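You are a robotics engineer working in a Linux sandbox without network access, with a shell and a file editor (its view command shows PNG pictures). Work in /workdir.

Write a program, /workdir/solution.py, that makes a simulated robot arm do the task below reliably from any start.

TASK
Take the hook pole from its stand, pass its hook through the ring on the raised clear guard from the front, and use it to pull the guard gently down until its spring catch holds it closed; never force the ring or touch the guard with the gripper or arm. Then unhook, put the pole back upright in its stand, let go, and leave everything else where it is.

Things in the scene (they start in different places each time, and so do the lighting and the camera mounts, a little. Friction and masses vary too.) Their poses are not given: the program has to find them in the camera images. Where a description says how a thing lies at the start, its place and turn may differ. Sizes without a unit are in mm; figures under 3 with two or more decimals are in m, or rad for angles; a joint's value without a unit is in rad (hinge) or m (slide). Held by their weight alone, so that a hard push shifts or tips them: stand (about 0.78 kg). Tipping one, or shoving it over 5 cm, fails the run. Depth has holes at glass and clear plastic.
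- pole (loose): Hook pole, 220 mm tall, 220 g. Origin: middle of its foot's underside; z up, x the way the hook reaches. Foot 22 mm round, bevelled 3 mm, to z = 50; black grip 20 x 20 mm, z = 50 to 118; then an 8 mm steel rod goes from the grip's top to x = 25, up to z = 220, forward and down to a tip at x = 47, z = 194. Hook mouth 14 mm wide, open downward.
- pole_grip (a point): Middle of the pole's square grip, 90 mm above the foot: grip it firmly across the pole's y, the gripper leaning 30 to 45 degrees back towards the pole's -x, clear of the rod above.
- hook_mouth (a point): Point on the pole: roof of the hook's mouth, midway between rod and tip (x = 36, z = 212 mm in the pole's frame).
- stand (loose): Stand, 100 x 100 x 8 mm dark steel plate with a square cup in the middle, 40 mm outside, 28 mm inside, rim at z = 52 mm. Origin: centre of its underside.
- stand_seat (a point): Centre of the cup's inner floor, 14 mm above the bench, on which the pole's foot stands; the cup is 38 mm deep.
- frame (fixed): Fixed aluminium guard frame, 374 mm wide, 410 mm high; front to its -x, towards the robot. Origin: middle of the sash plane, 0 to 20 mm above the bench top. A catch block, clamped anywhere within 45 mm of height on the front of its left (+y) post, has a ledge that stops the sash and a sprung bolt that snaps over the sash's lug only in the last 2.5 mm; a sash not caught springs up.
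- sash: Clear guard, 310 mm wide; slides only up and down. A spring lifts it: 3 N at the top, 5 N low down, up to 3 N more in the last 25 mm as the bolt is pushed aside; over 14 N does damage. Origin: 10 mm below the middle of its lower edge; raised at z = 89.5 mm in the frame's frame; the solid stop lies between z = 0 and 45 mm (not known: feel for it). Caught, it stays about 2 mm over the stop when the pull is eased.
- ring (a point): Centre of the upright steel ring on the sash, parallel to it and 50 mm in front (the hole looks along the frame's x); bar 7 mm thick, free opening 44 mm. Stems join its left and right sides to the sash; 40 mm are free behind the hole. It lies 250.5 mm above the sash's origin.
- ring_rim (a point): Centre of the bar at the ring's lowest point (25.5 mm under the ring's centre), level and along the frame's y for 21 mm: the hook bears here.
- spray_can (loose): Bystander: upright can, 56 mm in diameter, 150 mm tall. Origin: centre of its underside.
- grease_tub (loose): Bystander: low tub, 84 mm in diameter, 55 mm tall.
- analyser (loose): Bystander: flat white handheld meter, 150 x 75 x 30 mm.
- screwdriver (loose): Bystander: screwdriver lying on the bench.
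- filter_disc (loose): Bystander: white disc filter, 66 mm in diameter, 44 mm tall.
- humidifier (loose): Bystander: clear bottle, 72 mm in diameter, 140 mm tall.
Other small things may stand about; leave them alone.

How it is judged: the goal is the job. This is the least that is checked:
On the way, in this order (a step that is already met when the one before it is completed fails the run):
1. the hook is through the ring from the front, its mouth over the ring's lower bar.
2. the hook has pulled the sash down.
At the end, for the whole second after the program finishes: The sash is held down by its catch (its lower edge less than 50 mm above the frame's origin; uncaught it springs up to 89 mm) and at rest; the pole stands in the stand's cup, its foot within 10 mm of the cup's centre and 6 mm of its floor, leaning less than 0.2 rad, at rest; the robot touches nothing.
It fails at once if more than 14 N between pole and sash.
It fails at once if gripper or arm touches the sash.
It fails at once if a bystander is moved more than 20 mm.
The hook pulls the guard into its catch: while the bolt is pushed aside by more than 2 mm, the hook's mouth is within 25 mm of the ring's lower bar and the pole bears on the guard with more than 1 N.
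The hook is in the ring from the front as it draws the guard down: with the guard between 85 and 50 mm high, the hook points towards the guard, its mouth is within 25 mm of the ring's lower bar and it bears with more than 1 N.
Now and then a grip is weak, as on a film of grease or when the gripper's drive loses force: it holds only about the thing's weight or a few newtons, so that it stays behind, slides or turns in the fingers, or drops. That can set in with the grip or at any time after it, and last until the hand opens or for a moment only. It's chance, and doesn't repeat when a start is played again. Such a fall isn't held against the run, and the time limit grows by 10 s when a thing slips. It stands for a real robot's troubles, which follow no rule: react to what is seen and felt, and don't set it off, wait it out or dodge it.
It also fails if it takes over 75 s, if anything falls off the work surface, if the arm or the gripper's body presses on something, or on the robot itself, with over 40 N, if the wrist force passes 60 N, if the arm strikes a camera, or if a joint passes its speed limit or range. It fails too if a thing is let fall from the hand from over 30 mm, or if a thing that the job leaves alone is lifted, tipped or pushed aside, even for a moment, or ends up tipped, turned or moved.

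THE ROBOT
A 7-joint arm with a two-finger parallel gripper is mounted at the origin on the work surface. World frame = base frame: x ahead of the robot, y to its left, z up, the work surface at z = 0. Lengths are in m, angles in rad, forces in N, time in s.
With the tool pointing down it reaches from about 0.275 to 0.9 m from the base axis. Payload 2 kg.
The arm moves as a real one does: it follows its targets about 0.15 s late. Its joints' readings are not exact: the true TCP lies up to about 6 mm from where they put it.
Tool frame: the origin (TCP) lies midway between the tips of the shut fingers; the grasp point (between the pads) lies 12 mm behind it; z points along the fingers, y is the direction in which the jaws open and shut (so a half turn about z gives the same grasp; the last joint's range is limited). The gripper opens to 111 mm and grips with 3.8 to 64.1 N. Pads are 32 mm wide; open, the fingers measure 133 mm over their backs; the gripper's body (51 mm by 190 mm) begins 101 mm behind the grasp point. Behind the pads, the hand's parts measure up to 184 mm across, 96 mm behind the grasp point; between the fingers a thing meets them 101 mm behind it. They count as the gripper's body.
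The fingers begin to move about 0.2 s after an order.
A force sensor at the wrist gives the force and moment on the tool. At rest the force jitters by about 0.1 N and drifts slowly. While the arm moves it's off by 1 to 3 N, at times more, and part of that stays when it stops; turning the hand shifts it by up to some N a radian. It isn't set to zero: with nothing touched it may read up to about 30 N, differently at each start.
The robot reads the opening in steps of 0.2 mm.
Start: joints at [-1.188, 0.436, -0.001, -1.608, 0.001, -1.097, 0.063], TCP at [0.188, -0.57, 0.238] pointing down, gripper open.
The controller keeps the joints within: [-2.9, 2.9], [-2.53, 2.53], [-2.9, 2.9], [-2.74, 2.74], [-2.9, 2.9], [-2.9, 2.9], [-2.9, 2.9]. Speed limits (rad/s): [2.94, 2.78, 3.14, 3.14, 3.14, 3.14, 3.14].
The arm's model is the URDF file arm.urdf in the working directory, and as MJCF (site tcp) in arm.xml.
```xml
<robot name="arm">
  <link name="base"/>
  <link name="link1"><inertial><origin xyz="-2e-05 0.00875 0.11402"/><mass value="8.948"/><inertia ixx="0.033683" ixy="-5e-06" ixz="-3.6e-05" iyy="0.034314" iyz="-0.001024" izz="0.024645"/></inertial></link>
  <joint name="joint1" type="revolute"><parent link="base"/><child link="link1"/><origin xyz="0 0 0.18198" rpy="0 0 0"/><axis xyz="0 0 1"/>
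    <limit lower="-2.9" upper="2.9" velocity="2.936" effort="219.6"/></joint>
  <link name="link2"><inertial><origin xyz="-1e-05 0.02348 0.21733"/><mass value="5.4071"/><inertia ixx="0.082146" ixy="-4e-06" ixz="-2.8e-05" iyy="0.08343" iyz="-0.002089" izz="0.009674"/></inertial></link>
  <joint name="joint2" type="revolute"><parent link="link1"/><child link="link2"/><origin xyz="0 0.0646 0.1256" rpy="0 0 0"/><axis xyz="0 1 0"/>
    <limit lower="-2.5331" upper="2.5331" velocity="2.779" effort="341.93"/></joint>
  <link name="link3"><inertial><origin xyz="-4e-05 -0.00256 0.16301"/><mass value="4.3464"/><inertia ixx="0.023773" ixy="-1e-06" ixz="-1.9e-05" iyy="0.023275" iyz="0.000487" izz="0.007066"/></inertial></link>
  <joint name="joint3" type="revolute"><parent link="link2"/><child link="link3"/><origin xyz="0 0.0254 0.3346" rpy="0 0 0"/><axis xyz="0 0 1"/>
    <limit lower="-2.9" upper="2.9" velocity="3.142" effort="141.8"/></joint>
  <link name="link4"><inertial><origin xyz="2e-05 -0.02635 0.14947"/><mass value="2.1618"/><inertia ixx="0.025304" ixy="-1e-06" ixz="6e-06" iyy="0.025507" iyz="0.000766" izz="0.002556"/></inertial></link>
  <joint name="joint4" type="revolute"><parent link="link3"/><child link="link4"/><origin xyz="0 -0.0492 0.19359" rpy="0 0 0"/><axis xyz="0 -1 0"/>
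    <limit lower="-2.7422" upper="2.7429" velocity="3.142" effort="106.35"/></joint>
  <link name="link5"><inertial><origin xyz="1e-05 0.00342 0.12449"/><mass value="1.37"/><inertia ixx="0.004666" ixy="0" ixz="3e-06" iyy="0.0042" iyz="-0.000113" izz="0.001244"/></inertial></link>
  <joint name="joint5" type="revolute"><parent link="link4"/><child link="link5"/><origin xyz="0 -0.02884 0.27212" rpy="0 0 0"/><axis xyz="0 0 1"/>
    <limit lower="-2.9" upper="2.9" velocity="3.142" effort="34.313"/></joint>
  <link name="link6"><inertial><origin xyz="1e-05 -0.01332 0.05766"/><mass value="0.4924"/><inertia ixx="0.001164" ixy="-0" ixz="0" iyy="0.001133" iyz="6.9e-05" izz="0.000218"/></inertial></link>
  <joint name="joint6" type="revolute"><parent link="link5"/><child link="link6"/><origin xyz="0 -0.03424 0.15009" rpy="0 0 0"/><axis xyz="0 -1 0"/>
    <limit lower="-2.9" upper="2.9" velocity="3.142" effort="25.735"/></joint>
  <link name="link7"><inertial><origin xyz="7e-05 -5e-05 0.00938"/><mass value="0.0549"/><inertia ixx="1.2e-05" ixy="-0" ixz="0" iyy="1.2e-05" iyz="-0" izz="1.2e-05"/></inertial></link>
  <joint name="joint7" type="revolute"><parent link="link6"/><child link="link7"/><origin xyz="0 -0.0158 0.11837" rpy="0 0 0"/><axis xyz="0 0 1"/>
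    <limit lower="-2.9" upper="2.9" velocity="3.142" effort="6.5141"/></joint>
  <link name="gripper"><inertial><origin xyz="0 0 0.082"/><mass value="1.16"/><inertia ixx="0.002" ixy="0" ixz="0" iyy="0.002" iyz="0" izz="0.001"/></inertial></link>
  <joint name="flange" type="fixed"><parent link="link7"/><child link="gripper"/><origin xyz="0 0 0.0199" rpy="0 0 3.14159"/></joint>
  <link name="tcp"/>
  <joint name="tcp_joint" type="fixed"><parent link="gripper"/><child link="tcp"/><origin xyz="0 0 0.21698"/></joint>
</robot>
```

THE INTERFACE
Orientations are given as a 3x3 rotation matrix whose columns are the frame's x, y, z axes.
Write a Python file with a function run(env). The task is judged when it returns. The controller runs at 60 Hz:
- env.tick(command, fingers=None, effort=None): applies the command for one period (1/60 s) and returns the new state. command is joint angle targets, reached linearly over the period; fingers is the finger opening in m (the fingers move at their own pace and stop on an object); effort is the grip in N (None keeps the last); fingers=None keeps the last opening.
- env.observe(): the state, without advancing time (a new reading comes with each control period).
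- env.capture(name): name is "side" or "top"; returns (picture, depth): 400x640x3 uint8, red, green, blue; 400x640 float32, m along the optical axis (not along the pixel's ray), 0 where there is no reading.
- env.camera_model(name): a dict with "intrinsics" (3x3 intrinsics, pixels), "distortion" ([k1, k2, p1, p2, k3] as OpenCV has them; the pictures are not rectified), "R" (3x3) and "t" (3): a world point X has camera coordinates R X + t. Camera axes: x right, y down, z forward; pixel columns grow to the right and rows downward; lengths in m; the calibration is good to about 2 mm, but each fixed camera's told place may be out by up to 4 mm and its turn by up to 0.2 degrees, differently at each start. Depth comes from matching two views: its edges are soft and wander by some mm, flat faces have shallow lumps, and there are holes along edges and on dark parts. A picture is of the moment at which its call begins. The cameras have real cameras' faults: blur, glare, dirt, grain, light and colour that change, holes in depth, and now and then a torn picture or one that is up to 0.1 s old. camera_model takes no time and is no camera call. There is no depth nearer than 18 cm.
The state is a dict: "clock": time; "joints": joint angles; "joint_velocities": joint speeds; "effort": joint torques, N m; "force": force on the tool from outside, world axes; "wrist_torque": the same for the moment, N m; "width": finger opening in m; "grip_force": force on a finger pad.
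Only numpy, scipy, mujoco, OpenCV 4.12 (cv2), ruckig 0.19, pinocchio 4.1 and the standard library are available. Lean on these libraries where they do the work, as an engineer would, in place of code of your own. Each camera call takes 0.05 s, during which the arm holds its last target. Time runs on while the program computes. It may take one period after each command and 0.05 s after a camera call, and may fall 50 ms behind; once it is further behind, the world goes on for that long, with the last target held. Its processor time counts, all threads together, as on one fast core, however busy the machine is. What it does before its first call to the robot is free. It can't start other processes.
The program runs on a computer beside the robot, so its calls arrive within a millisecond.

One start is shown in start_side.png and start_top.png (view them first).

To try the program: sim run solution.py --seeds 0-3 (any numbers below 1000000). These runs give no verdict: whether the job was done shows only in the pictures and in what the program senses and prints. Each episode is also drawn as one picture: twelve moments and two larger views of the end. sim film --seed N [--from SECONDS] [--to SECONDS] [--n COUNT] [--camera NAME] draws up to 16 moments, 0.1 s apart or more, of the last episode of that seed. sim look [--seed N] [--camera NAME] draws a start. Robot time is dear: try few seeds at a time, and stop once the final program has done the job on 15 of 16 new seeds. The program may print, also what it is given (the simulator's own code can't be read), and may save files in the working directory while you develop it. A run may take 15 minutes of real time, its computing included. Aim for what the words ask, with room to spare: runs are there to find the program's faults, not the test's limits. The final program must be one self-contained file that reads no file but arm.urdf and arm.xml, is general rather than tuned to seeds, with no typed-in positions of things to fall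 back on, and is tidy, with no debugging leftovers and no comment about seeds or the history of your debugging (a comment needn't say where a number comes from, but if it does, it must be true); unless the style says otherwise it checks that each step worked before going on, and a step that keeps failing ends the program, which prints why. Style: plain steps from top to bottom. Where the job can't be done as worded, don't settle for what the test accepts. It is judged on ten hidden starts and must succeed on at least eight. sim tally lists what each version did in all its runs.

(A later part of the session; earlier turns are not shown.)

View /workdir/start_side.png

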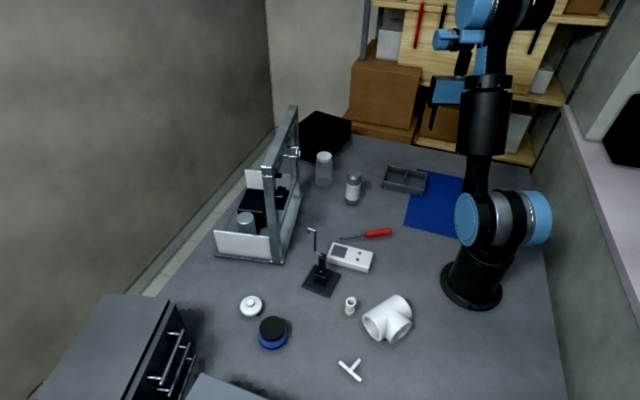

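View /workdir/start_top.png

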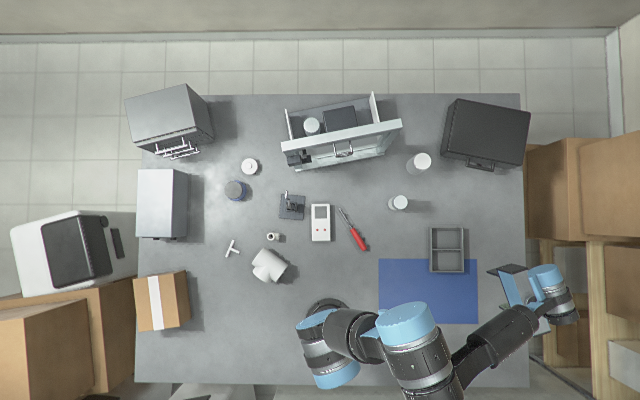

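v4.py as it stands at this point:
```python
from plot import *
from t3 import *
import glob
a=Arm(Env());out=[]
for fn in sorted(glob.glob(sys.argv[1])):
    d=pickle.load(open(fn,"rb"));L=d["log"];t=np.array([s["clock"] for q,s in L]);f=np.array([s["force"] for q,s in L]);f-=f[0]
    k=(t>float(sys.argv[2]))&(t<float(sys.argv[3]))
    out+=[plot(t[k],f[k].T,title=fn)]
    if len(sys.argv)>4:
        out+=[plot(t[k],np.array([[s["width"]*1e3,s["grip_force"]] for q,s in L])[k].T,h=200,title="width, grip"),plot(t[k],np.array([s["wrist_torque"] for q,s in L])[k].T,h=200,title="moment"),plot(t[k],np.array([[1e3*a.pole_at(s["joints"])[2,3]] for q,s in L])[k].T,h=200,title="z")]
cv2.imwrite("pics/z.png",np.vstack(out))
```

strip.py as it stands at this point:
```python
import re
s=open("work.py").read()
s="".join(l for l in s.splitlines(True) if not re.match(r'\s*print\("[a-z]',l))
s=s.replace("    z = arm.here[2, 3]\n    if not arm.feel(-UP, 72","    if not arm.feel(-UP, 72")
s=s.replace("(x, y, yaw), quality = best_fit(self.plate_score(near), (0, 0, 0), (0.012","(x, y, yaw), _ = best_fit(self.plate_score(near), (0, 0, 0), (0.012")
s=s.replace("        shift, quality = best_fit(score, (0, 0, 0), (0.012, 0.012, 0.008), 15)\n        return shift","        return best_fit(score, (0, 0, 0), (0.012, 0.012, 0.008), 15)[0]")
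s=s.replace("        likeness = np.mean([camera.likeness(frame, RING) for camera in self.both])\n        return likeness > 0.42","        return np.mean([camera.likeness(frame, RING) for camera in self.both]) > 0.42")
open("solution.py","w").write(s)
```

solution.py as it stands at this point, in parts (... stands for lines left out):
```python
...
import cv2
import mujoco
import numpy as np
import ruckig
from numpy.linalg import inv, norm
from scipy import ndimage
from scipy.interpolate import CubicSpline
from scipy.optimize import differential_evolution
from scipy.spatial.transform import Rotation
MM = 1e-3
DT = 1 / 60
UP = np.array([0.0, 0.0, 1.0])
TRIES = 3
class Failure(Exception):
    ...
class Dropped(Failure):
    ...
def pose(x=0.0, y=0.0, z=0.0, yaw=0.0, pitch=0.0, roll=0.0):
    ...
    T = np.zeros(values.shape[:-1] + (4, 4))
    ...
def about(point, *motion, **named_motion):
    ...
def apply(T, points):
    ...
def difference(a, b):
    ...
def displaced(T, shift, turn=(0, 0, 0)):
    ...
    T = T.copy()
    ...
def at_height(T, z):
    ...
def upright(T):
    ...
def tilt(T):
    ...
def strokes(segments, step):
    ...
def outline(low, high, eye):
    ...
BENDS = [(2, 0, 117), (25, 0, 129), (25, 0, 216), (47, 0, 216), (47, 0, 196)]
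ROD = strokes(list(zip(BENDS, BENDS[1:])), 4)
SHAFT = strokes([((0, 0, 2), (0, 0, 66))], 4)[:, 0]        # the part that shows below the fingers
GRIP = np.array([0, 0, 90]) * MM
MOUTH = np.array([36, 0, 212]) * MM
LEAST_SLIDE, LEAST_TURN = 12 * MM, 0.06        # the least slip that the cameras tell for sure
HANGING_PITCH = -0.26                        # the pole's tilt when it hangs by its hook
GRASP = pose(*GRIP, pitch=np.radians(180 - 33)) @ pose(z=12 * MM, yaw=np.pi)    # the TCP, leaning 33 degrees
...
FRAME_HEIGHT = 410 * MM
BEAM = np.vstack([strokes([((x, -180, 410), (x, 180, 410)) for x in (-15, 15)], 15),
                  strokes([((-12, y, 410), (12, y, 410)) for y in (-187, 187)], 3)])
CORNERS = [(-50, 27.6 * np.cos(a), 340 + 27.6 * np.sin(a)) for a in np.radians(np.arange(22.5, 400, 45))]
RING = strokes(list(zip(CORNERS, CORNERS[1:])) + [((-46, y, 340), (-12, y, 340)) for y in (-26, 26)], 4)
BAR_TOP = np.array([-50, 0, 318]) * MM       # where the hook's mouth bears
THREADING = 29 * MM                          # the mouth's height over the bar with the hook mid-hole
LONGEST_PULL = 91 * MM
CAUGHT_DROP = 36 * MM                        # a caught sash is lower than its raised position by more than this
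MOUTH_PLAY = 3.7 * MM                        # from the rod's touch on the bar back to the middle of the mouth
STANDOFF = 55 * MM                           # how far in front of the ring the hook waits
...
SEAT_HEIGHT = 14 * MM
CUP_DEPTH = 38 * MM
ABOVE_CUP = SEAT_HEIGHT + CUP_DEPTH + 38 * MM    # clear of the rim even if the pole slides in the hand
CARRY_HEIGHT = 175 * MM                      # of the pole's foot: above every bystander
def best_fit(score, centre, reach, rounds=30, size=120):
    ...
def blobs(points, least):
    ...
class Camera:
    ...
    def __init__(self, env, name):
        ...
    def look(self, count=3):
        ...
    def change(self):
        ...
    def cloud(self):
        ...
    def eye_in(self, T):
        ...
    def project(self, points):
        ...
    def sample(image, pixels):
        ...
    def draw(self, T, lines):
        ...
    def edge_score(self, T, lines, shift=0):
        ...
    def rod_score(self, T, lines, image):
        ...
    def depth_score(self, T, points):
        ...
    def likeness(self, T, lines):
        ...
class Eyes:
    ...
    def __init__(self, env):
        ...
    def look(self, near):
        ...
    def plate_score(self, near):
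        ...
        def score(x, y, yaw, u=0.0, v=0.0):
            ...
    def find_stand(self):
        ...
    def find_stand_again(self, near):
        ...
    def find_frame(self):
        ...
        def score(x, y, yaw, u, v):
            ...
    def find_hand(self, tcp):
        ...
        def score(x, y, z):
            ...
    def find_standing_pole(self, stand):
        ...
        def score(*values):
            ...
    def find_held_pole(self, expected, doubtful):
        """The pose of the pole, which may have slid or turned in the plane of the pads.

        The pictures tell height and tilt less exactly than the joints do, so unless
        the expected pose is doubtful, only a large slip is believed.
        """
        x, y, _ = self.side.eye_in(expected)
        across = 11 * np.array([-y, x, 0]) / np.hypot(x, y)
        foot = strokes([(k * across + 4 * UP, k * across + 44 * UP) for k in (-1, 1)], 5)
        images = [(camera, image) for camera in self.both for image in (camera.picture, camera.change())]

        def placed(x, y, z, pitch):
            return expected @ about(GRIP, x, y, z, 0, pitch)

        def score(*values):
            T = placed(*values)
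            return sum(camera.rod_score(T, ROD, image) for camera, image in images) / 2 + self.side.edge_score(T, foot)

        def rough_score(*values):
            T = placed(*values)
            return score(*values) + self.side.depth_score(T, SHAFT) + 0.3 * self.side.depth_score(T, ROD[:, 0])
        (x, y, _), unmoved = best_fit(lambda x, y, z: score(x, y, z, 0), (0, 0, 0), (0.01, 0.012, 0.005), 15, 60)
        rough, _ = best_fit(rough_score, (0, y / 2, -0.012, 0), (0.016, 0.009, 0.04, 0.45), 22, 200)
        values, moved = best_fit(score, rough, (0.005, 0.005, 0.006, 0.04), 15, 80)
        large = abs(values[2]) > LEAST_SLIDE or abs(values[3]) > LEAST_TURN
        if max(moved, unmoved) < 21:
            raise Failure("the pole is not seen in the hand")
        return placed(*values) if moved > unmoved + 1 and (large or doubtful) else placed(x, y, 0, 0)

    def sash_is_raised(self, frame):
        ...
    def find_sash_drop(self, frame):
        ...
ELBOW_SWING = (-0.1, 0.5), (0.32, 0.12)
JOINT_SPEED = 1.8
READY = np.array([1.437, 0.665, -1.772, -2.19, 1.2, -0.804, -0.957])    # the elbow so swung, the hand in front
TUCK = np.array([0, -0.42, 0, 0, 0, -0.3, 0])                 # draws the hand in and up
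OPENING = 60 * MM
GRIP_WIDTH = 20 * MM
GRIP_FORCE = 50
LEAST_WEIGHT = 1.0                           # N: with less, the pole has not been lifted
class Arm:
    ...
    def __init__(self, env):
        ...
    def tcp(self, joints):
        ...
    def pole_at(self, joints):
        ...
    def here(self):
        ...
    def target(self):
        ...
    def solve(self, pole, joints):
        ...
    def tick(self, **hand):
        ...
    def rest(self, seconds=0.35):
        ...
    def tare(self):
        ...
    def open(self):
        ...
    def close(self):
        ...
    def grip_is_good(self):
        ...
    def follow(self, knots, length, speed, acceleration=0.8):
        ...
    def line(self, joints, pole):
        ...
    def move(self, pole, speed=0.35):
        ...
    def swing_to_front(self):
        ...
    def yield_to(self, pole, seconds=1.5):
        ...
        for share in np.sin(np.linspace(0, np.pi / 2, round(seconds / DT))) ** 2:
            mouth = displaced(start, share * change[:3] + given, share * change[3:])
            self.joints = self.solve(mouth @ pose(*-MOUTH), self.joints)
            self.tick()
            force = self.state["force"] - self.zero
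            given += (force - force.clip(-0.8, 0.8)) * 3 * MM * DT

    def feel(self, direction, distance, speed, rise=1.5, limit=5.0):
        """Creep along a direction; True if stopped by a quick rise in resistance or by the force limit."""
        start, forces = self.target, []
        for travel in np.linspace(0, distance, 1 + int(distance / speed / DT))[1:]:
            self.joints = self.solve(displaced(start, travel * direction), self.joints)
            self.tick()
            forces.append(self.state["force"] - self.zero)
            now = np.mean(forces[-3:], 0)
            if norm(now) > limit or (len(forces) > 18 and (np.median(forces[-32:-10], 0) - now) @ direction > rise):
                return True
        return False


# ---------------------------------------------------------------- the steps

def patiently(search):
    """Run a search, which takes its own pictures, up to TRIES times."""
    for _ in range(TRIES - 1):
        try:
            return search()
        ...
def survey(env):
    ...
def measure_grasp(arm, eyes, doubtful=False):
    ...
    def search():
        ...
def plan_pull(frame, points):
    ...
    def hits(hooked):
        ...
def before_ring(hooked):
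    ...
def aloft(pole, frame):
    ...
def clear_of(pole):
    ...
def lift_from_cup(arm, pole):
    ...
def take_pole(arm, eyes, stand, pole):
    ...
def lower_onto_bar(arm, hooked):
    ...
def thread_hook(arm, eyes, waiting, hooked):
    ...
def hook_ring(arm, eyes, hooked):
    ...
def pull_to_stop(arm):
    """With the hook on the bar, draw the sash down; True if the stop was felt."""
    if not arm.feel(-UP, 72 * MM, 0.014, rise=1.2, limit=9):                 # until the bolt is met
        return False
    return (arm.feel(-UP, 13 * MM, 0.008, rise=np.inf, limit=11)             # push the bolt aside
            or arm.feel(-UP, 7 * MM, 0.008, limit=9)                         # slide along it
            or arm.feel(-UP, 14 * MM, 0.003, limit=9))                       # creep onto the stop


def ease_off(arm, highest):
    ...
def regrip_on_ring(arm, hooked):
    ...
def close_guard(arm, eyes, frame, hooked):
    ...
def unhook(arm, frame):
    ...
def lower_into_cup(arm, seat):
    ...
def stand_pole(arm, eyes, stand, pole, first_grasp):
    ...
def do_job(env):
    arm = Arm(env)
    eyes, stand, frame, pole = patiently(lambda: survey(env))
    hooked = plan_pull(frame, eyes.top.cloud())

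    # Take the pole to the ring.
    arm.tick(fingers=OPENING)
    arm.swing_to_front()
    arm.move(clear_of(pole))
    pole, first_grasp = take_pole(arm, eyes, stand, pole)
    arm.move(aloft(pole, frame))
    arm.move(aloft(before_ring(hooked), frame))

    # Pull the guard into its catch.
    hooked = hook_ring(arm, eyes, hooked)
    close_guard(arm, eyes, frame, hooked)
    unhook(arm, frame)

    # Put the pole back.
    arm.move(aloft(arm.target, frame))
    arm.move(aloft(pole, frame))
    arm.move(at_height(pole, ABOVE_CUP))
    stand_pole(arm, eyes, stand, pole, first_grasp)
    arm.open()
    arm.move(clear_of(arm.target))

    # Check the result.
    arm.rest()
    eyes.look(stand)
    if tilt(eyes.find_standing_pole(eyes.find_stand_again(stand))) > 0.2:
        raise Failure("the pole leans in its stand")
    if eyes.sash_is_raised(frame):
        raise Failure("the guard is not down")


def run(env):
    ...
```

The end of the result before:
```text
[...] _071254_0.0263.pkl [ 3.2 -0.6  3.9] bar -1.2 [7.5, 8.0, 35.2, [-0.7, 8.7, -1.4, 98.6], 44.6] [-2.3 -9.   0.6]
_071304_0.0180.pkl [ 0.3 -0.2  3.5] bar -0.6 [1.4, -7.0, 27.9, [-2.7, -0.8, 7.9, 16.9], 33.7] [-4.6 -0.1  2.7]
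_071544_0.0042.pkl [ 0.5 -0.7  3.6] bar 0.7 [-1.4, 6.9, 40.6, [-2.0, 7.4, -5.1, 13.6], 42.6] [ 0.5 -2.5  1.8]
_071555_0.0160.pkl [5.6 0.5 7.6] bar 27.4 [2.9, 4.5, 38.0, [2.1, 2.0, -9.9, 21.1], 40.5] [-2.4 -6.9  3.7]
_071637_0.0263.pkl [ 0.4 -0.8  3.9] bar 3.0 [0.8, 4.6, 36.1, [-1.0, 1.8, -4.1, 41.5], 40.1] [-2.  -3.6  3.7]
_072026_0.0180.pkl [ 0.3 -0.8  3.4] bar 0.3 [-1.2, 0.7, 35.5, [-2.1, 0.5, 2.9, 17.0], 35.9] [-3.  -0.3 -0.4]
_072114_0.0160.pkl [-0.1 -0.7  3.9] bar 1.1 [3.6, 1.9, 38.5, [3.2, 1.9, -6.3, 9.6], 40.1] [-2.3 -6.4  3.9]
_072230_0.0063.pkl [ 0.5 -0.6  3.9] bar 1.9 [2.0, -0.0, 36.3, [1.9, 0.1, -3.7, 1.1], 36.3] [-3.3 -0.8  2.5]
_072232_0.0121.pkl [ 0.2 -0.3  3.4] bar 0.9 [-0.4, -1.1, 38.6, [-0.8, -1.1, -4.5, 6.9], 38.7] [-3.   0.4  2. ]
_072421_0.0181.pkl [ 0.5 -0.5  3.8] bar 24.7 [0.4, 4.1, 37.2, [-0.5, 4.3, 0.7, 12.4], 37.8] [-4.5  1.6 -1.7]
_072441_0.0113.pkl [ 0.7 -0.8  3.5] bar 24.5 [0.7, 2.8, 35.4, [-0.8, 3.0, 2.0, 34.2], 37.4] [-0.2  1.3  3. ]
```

```bash
cd /workdir && python3 - <<'E'
s=open("work.py").read()
old=s[s.index("    def feel(self"):s.index("# ---------------------------------------------------------------- the steps")]
new='''    def feel(self, direction, distance, speed, rise=1.5, limit=5.0, slack=np.inf):
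        """Creep along a direction, giving way to level forces beyond the slack.

        True if stopped by a quick rise in resistance or by the force limit.
        """
        start, forces = self.target, []
        for travel in np.linspace(0, distance, 1 + int(distance / speed / DT))[1:]:
            self.joints = self.solve(displaced(start, travel * direction), self.joints)
            self.tick()
            forces.append(self.state["force"] - self.zero)
            now = np.mean(forces[-3:], 0)
            if norm(now) > limit or (len(forces) > 18 and (np.median(forces[-32:-10], 0) - now) @ direction > rise):
                return True
            start = displaced(start, (now - now.clip(-slack, slack)) * (1, 1, 0) * 1.5 * MM * DT)
        return False


'''
s=s.replace(old,new)
s=s.replace("    if not arm.feel(-UP, 72 * MM, 0.014, rise=1.2, limit=9):                 # until the bolt is met","    if not arm.feel(-UP, 72 * MM, 0.014, rise=1.2, limit=9, slack=1.5):      # until the bolt is met")
open("work.py","w").write(s)
E
cat work.py wrap.py > dev.py; rm data/r_*; sim run dev.py --seeds 103; python3 v4.py "data/r_*" 14 36
```

View /workdir/pics/z.png

```text
seed 103: ran (46.56 s, 2.23 s of it while the program computed)
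  peaks (forces smoothed over 0.04 s; joint_speed as a share of its limit): {'wrist_N': 8.02, 'joint_speed': 0.62}
  printed:
      0.9 stand [0.4174, -0.1808] 1.0575 -1.0523 61.3689
      1.0 frame 0.5531 0.0409 0.0006 0.1506 -0.4118 0.1772 89.5582
      1.2 pole -0.0007 0.0016 -0.1165 45.9168 [-0.002, 0.004, -0.0037, 0.0098, 0.0347] 46.6901
      6.6 hand [-0.0007, 0.0055, 0.0008] 74.0151
      7.9 width 0.02
      8.8 weight 2.2602 49.5318
     13.3 held 0.0042 0.0018 34.4805 [-0.0004, 0.0019, -0.0063, 0.0383] 38.3307
     17.1 touch True 0.0035
     19.8 bar True 0.0016
     24.0 bolt 0.0593
     29.2 eased 0.0041
     37.7 held -0.0017 0.0021 37.6786 [-0.0025, 0.0014, 0.0001, 0.0205] 38.0884
     41.8 floor True -0.0001 [-0.9864, 0.045, 4.8494]
     44.6 stand moved 0.0 0.0021 0.0065 60.5228
     44.8 pole 0.0012 0.0039 -0.1765 45.0739 [-0.0008, 0.004, -0.2618, 0.0133, -0.0079] 45.6492
     44.8 ring likeness 0.005
     44.8 Done: the guard is closed and the pole is back in its stand.
    log 073746_0.0132
seed 103 drawn, picture: /workdir/pics/film_71_103.png
1 run
```

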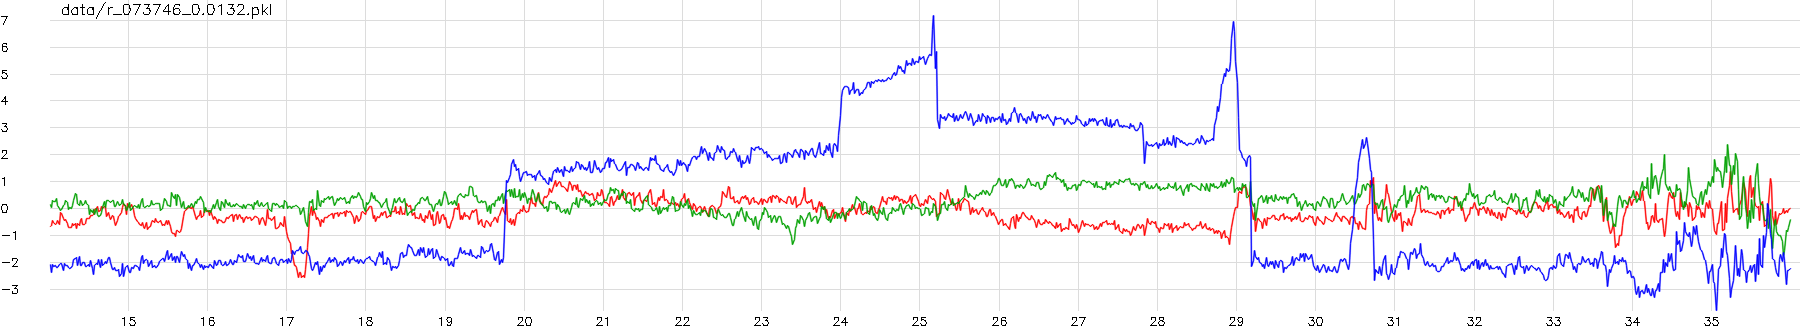

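```bash
cd /workdir && python3 - <<'E'
s=open("work.py").read()
s=s.replace("""        return placed(*values) if moved > unmoved + 1 and (large or doubtful) else placed(x, y, 0, 0)
""","""        if moved < unmoved + 1:
            return placed(x, y, 0, 0)
        return placed(*values) if large or doubtful else placed(x, values[1], 0, 0)
""")
open("work.py","w").write(s)
t=s.replace("    hooked = plan_pull(frame, eyes.top.cloud())\n","    hooked = plan_pull(frame, eyes.top.cloud()) @ pose(y=-0.010)\n")
open("dev.py","w").write(t+open("wrap.py").read())
E
rm data/r_*; sim run dev.py --seeds 103; python3 v4.py "data/r_*" 14 36
```

View /workdir/pics/z.png

```text
seed 103: ran (58.21 s, 2.31 s of it while the program computed)
  peaks (forces smoothed over 0.04 s; joint_speed as a share of its limit): {'wrist_N': 8.45, 'joint_speed': 0.62}
  printed:
      0.9 stand [0.4174, -0.1808] 1.0575 -1.0523 61.3689
      1.0 frame 0.5531 0.0409 0.0006 0.1506 -0.4118 0.1772 89.5582
      1.2 pole -0.0007 0.0016 -0.1165 45.9168 [-0.002, 0.004, -0.0037, 0.0098, 0.0347] 46.6901
      6.6 hand [-0.0007, 0.005, 0.0004] 73.695
      7.9 width 0.0197
      8.8 weight 2.2707 49.9989
     13.2 held 0.0047 0.0029 35.0806 [0.0004, 0.003, -0.0028, 0.0338] 37.3817
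     18.3 touch False 0.0103
     20.9 bar True 0.0026
     21.2 eased 0.002
     22.5 ring likeness 0.5942
     22.5 The pole has slipped; hanging it on the ring to grip it again.
     26.6 width 0.0197
     27.5 weight 2.311
     30.5 bar True -0.002
     34.8 bolt 0.0601
     40.1 eased 0.0039
     48.4 held -0.01 0.0024 34.7274 [-0.0105, 0.0014, -0.0059, -0.0076] 35.2811
     48.5 stand moved 0.0006 0.0012 -0.0044 58.1267
     50.5 rim 0.0355 [-0.4231, 2.2387, 2.9073]
     53.3 floor True 0.0014 [-1.3871, -0.4483, 4.151]
     56.1 stand moved -0.0 0.0024 -0.0099 59.7861
     56.3 pole 0.0026 0.0003 -0.1057 47.564 [0.0001, 0.0039, -0.0197, 0.0151, 0.0351] 48.6566
     56.3 ring likeness 0.0211
     56.3 Done: the guard is closed and the pole is back in its stand.
    log 073855_0.0132
seed 103 drawn, picture: /workdir/pics/film_72_103.png
1 run
```

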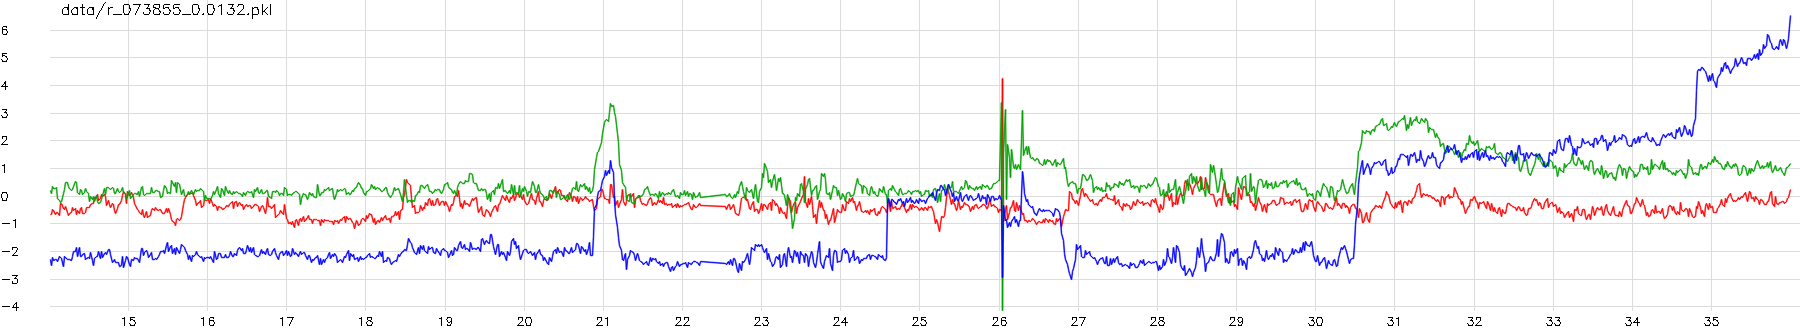

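```bash
cd /workdir && python3 strip.py && grep -n "print(" solution.py; awk 'length>120' solution.py; python3 -m pyflakes solution.py 2>&1 | head; sim run solution.py --seeds 200-207
```

```text
556:            print(f"Looking again: {failure}.")
633:        print("The pole did not come with the hand; gripping it again.")
687:        print("The hook did not come to rest on the ring's bar; looking again.")
708:    print("The pole has slipped; hanging it on the ring to grip it again.")
773:        print("The hook caught on the ring; feeling for the bar again.")
812:            print("The pole slid out over the cup.")
814:        print("The foot did not reach the cup's floor; looking again.")
858:        print("Done: the guard is closed and the pole is back in its stand.")
860:        print(f"Stopped: {failure}.")
seed 200: ran (46.35 s, 1.38 s of it while the program computed)
  peaks (forces smoothed over 0.04 s; joint_speed as a share of its limit): {'wrist_N': 6.28, 'joint_speed': 0.62}
  printed:
    Done: the guard is closed and the pole is back in its stand.
seed 201: ran (45.65 s, 1.42 s of it while the program computed)
  peaks (forces smoothed over 0.04 s; joint_speed as a share of its limit): {'wrist_N': 7.38, 'joint_speed': 0.62}
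  printed:
    Done: the guard is closed and the pole is back in its stand.
seed 202: ran (45.7 s, 1.37 s of it while the program computed)
  peaks (forces smoothed over 0.04 s; joint_speed as a share of its limit): {'wrist_N': 6.85, 'joint_speed': 0.62}
  printed:
    Done: the guard is closed and the pole is back in its stand.
seed 203: ran (46.79 s, 1.34 s of it while the program computed)
  peaks (forces smoothed over 0.04 s; joint_speed as a share of its limit): {'wrist_N': 8.19, 'joint_speed': 0.62}
  printed:
    Done: the guard is closed and the pole is back in its stand.
seed 204: ran (58.79 s, 1.68 s of it while the program computed)
  peaks (forces smoothed over 0.04 s; joint_speed as a share of its limit): {'wrist_N': 7.72, 'joint_speed': 0.62}
  printed:
    The pole has slipped; hanging it on the ring to grip it again.
    Done: the guard is closed and the pole is back in its stand.
seed 205: ran (46.53 s, 1.36 s of it while the program computed)
  peaks (forces smoothed over 0.04 s; joint_speed as a share of its limit): {'wrist_N': 6.81, 'joint_speed': 0.62}
  printed:
    Done: the guard is closed and the pole is back in its stand.
seed 206: ran (44.47 s, 1.4 s of it while the program computed)
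  peaks (forces smoothed over 0.04 s; joint_speed as a share of its limit): {'wrist_N': 7.57, 'joint_speed': 0.62}
  printed:
    Done: the guard is closed and the pole is back in its stand.
seed 207: ran (44.77 s, 1.4 s of it while the program computed)
  peaks (forces smoothed over 0.04 s; joint_speed as a share of its limit): {'wrist_N': 5.9, 'joint_speed': 0.62}
  printed:
    Done: the guard is closed and the pole is back in its stand.
seed 200 drawn, picture: /workdir/pics/film_80_200.png
seed 201 drawn, picture: /workdir/pics/film_80_201.png
seed 202 drawn, picture: /workdir/pics/film_80_202.png
seed 203 drawn, picture: /workdir/pics/film_80_203.png
seed 204 drawn, picture: /workdir/pics/film_80_204.png
seed 205 drawn, picture: /workdir/pics/film_80_205.png
seed 206 drawn, picture: /workdir/pics/film_80_206.png
seed 207 drawn, picture: /workdir/pics/film_80_207.png
8 run
```

```bash
cd /workdir && sim run solution.py --seeds 208-215
```

View /workdir/pics/film_80_204.png

```text
seed 208: ran (46.04 s, 1.29 s of it while the program computed)
  peaks (forces smoothed over 0.04 s; joint_speed as a share of its limit): {'wrist_N': 7.65, 'joint_speed': 0.62}
  printed:
    Done: the guard is closed and the pole is back in its stand.
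seed 209: ran (45.93 s, 1.33 s of it while the program computed)
  peaks (forces smoothed over 0.04 s; joint_speed as a share of its limit): {'wrist_N': 7.92, 'joint_speed': 0.62}
  printed:
    Done: the guard is closed and the pole is back in its stand.
seed 210: ran (44.09 s, 1.32 s of it while the program computed)
  peaks (forces smoothed over 0.04 s; joint_speed as a share of its limit): {'wrist_N': 6.74, 'joint_speed': 0.62}
  printed:
    Done: the guard is closed and the pole is back in its stand.
seed 211: ran (41.68 s, 1.32 s of it while the program computed)
  peaks (forces smoothed over 0.04 s; joint_speed as a share of its limit): {'wrist_N': 6.39, 'joint_speed': 0.62}
  printed:
    Done: the guard is closed and the pole is back in its stand.
seed 212: ran (44.95 s, 1.38 s of it while the program computed)
  peaks (forces smoothed over 0.04 s; joint_speed as a share of its limit): {'wrist_N': 6.64, 'joint_speed': 0.62}
  printed:
    Done: the guard is closed and the pole is back in its stand.
seed 213: ran (46.45 s, 1.37 s of it while the program computed)
  peaks (forces smoothed over 0.04 s; joint_speed as a share of its limit): {'wrist_N': 6.96, 'joint_speed': 0.62}
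  printed:
    Done: the guard is closed and the pole is back in its stand.
seed 214: ran (43.41 s, 1.41 s of it while the program computed)
  peaks (forces smoothed over 0.04 s; joint_speed as a share of its limit): {'wrist_N': 7.31, 'joint_speed': 0.62}
  printed:
    Done: the guard is closed and the pole is back in its stand.
seed 215: ran (45.89 s, 1.43 s of it while the program computed)
  peaks (forces smoothed over 0.04 s; joint_speed as a share of its limit): {'wrist_N': 7.59, 'joint_speed': 0.62}
  printed:
    Done: the guard is closed and the pole is back in its stand.
seed 208 drawn, picture: /workdir/pics/film_88_208.png
seed 209 drawn, picture: /workdir/pics/film_88_209.png
seed 210 drawn, picture: /workdir/pics/film_88_210.png
seed 211 drawn, picture: /workdir/pics/film_88_211.png
seed 212 drawn, picture: /workdir/pics/film_88_212.png
seed 213 drawn, picture: /workdir/pics/film_88_213.png
seed 214 drawn, picture: /workdir/pics/film_88_214.png
seed 215 drawn, picture: /workdir/pics/film_88_215.png
8 run
```

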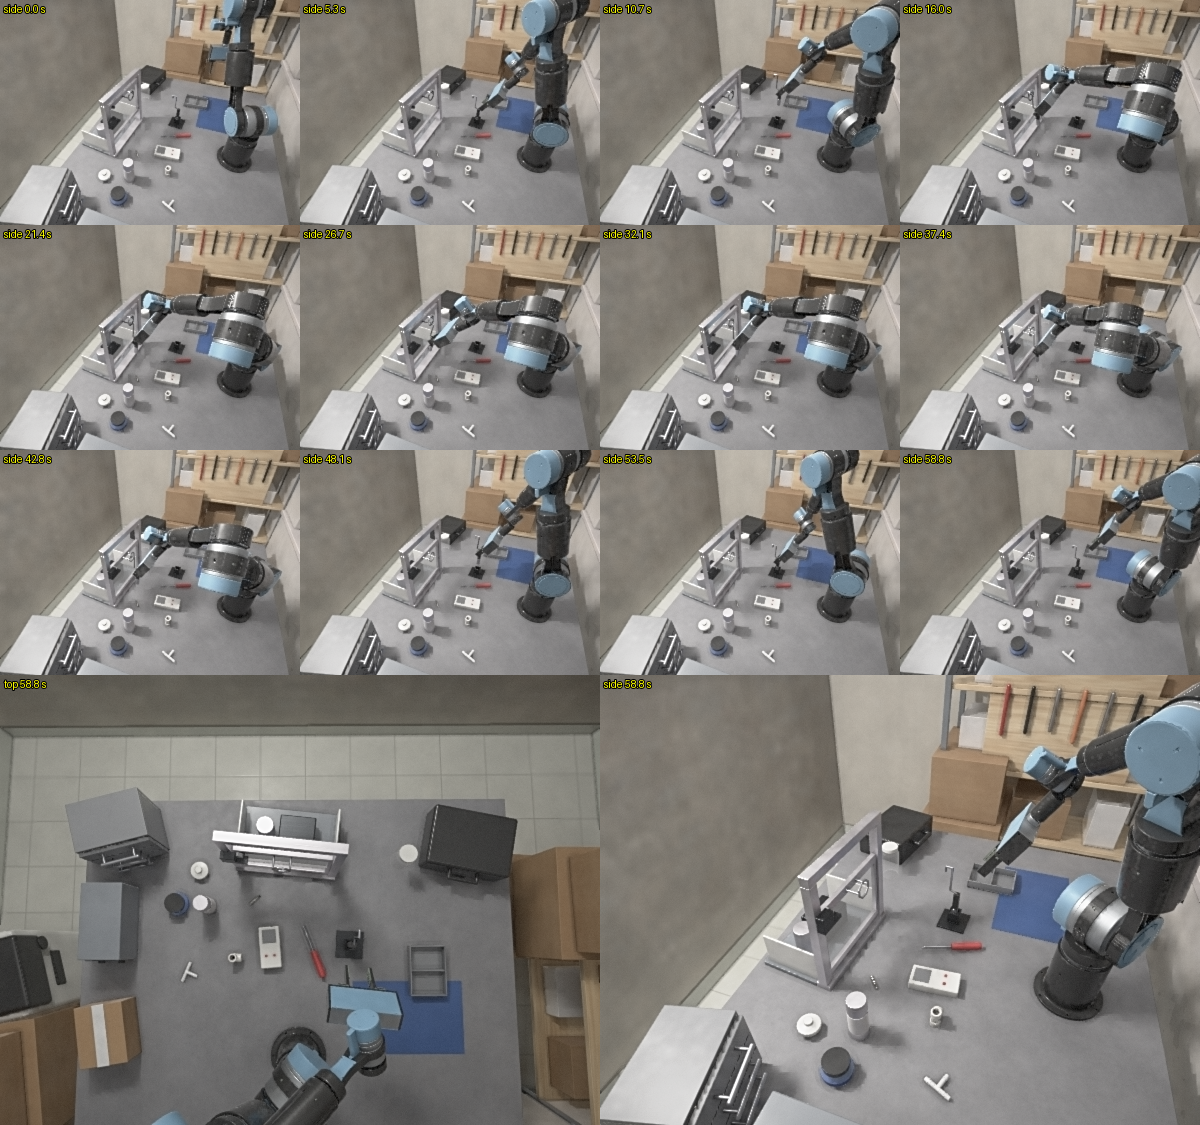

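```bash
cd /workdir && python3 - <<'E'
import cv2,glob,numpy as np
for k,rng in enumerate((range(200,208),range(208,216))):
    t=[]
    for s in rng:
        im=cv2.imread(glob.glob(f"pics/film_8?_{s}.png")[0])
        a=cv2.resize(im[45:205,70:220],(300,320),interpolation=cv2.INTER_CUBIC); b=im[675+90:675+410,600+140:600+440].copy()
        cv2.putText(a,str(s),(5,20),0,0.7,(0,255,255),2)
        t.append(np.hstack([a,b]))
    t.append(np.zeros_like(t[0]))
    cv2.imwrite(f"pics/ends{k}.png",np.vstack([np.hstack(t[i:i+3]) for i in (0,3,6)]))
E
sim tally | tail -5; wc -l solution.py; grep -niE "seed|debug|todo" solution.py
```

View /workdir/pics/ends0.png

View /workdir/pics/ends1.png

```text
version 14, dev.py: 2 runs, on seeds 102-103; peak wrist force 15 N, highest fall 2 mm, largest shift of a thing to be left alone 0 mm
version 15, dev.py: 1 runs, on seeds 103; peak wrist force 9 N, highest fall 0 mm, largest shift of a thing to be left alone 0 mm
version 16, dev.py: 1 runs, on seeds 103; peak wrist force 8 N, highest fall 0 mm, largest shift of a thing to be left alone 0 mm
version 17, dev.py: 1 runs, on seeds 103; peak wrist force 8 N, highest fall 1 mm, largest shift of a thing to be left alone 0 mm
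version 18, solution.py as it stands: 16 runs, on seeds 200-215; peak wrist force 8 N, highest fall 0 mm, largest shift of a thing to be left alone 0 mm
860 solution.py
140:                                 updating="deferred", seed=0)
```

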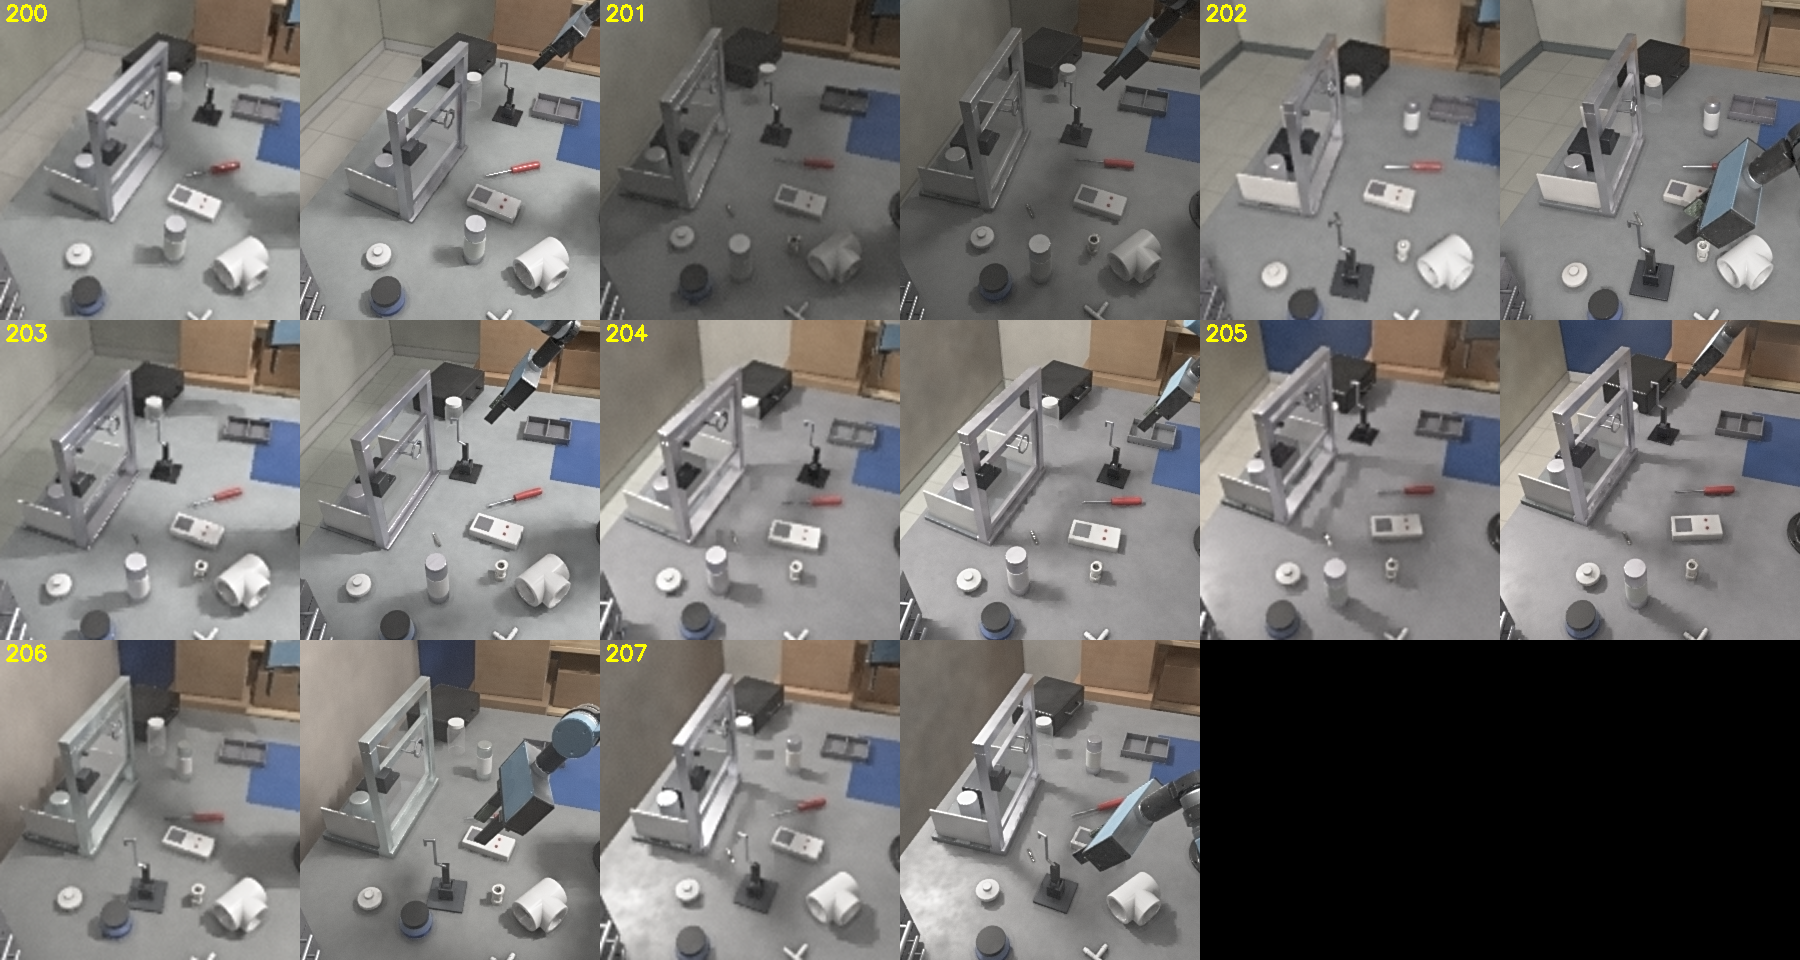

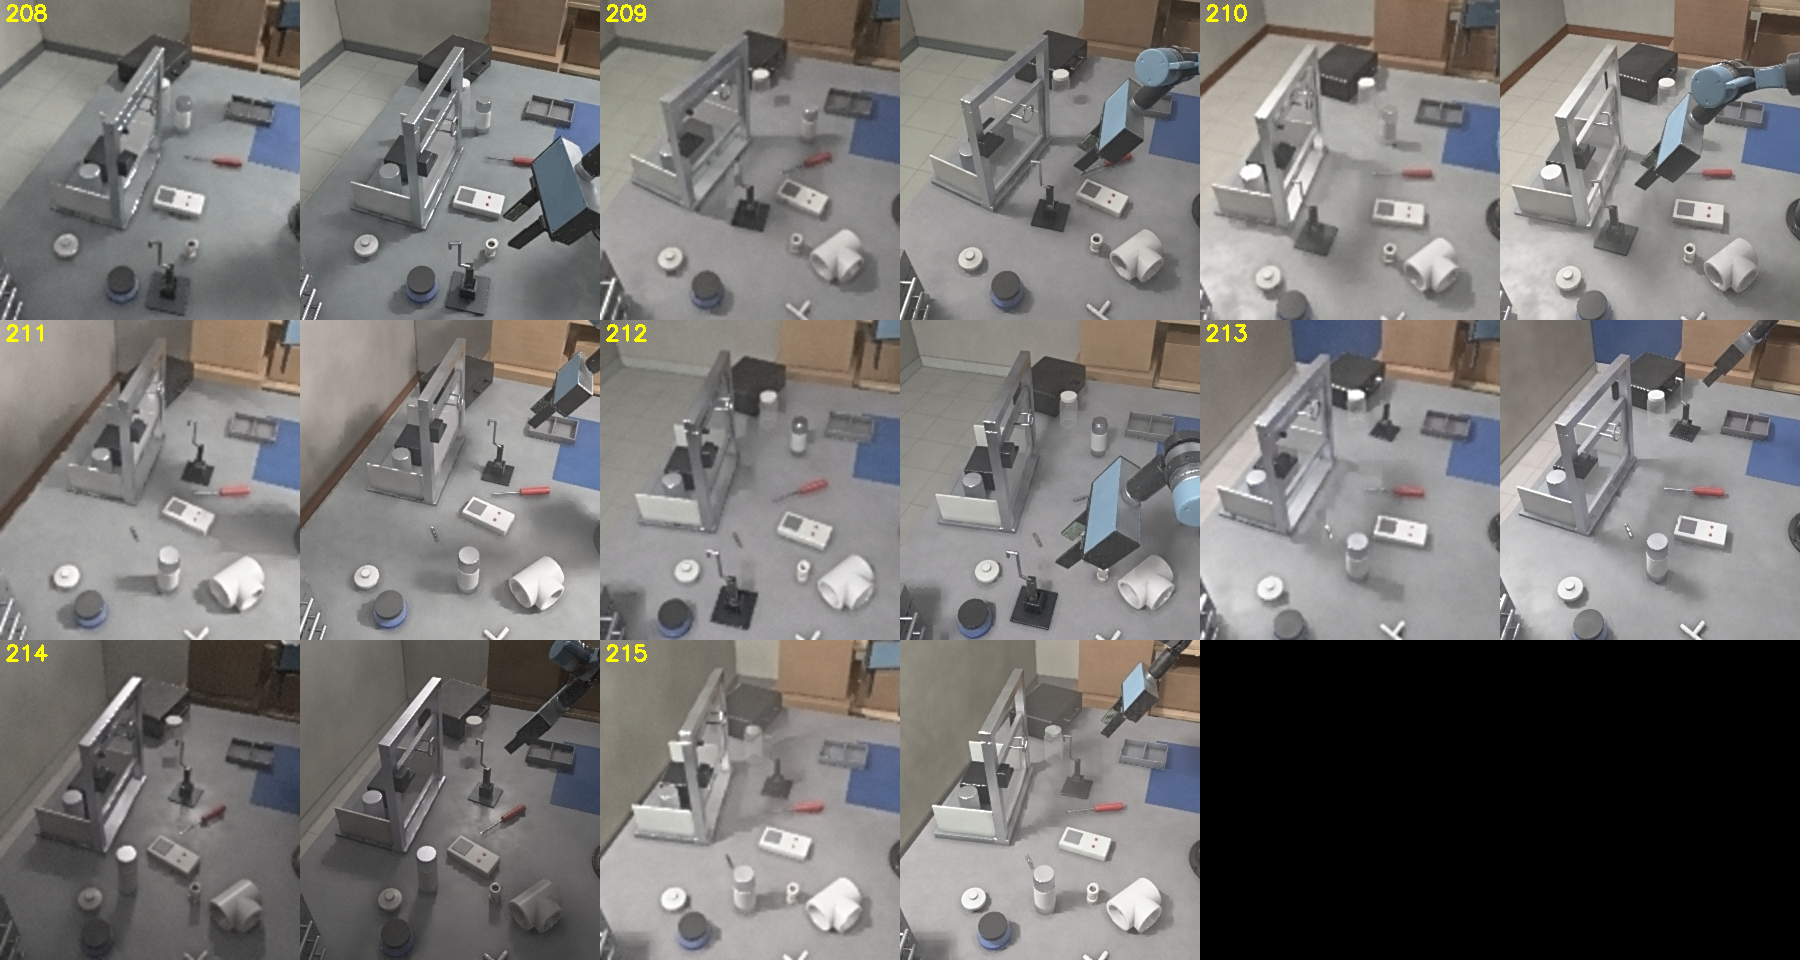

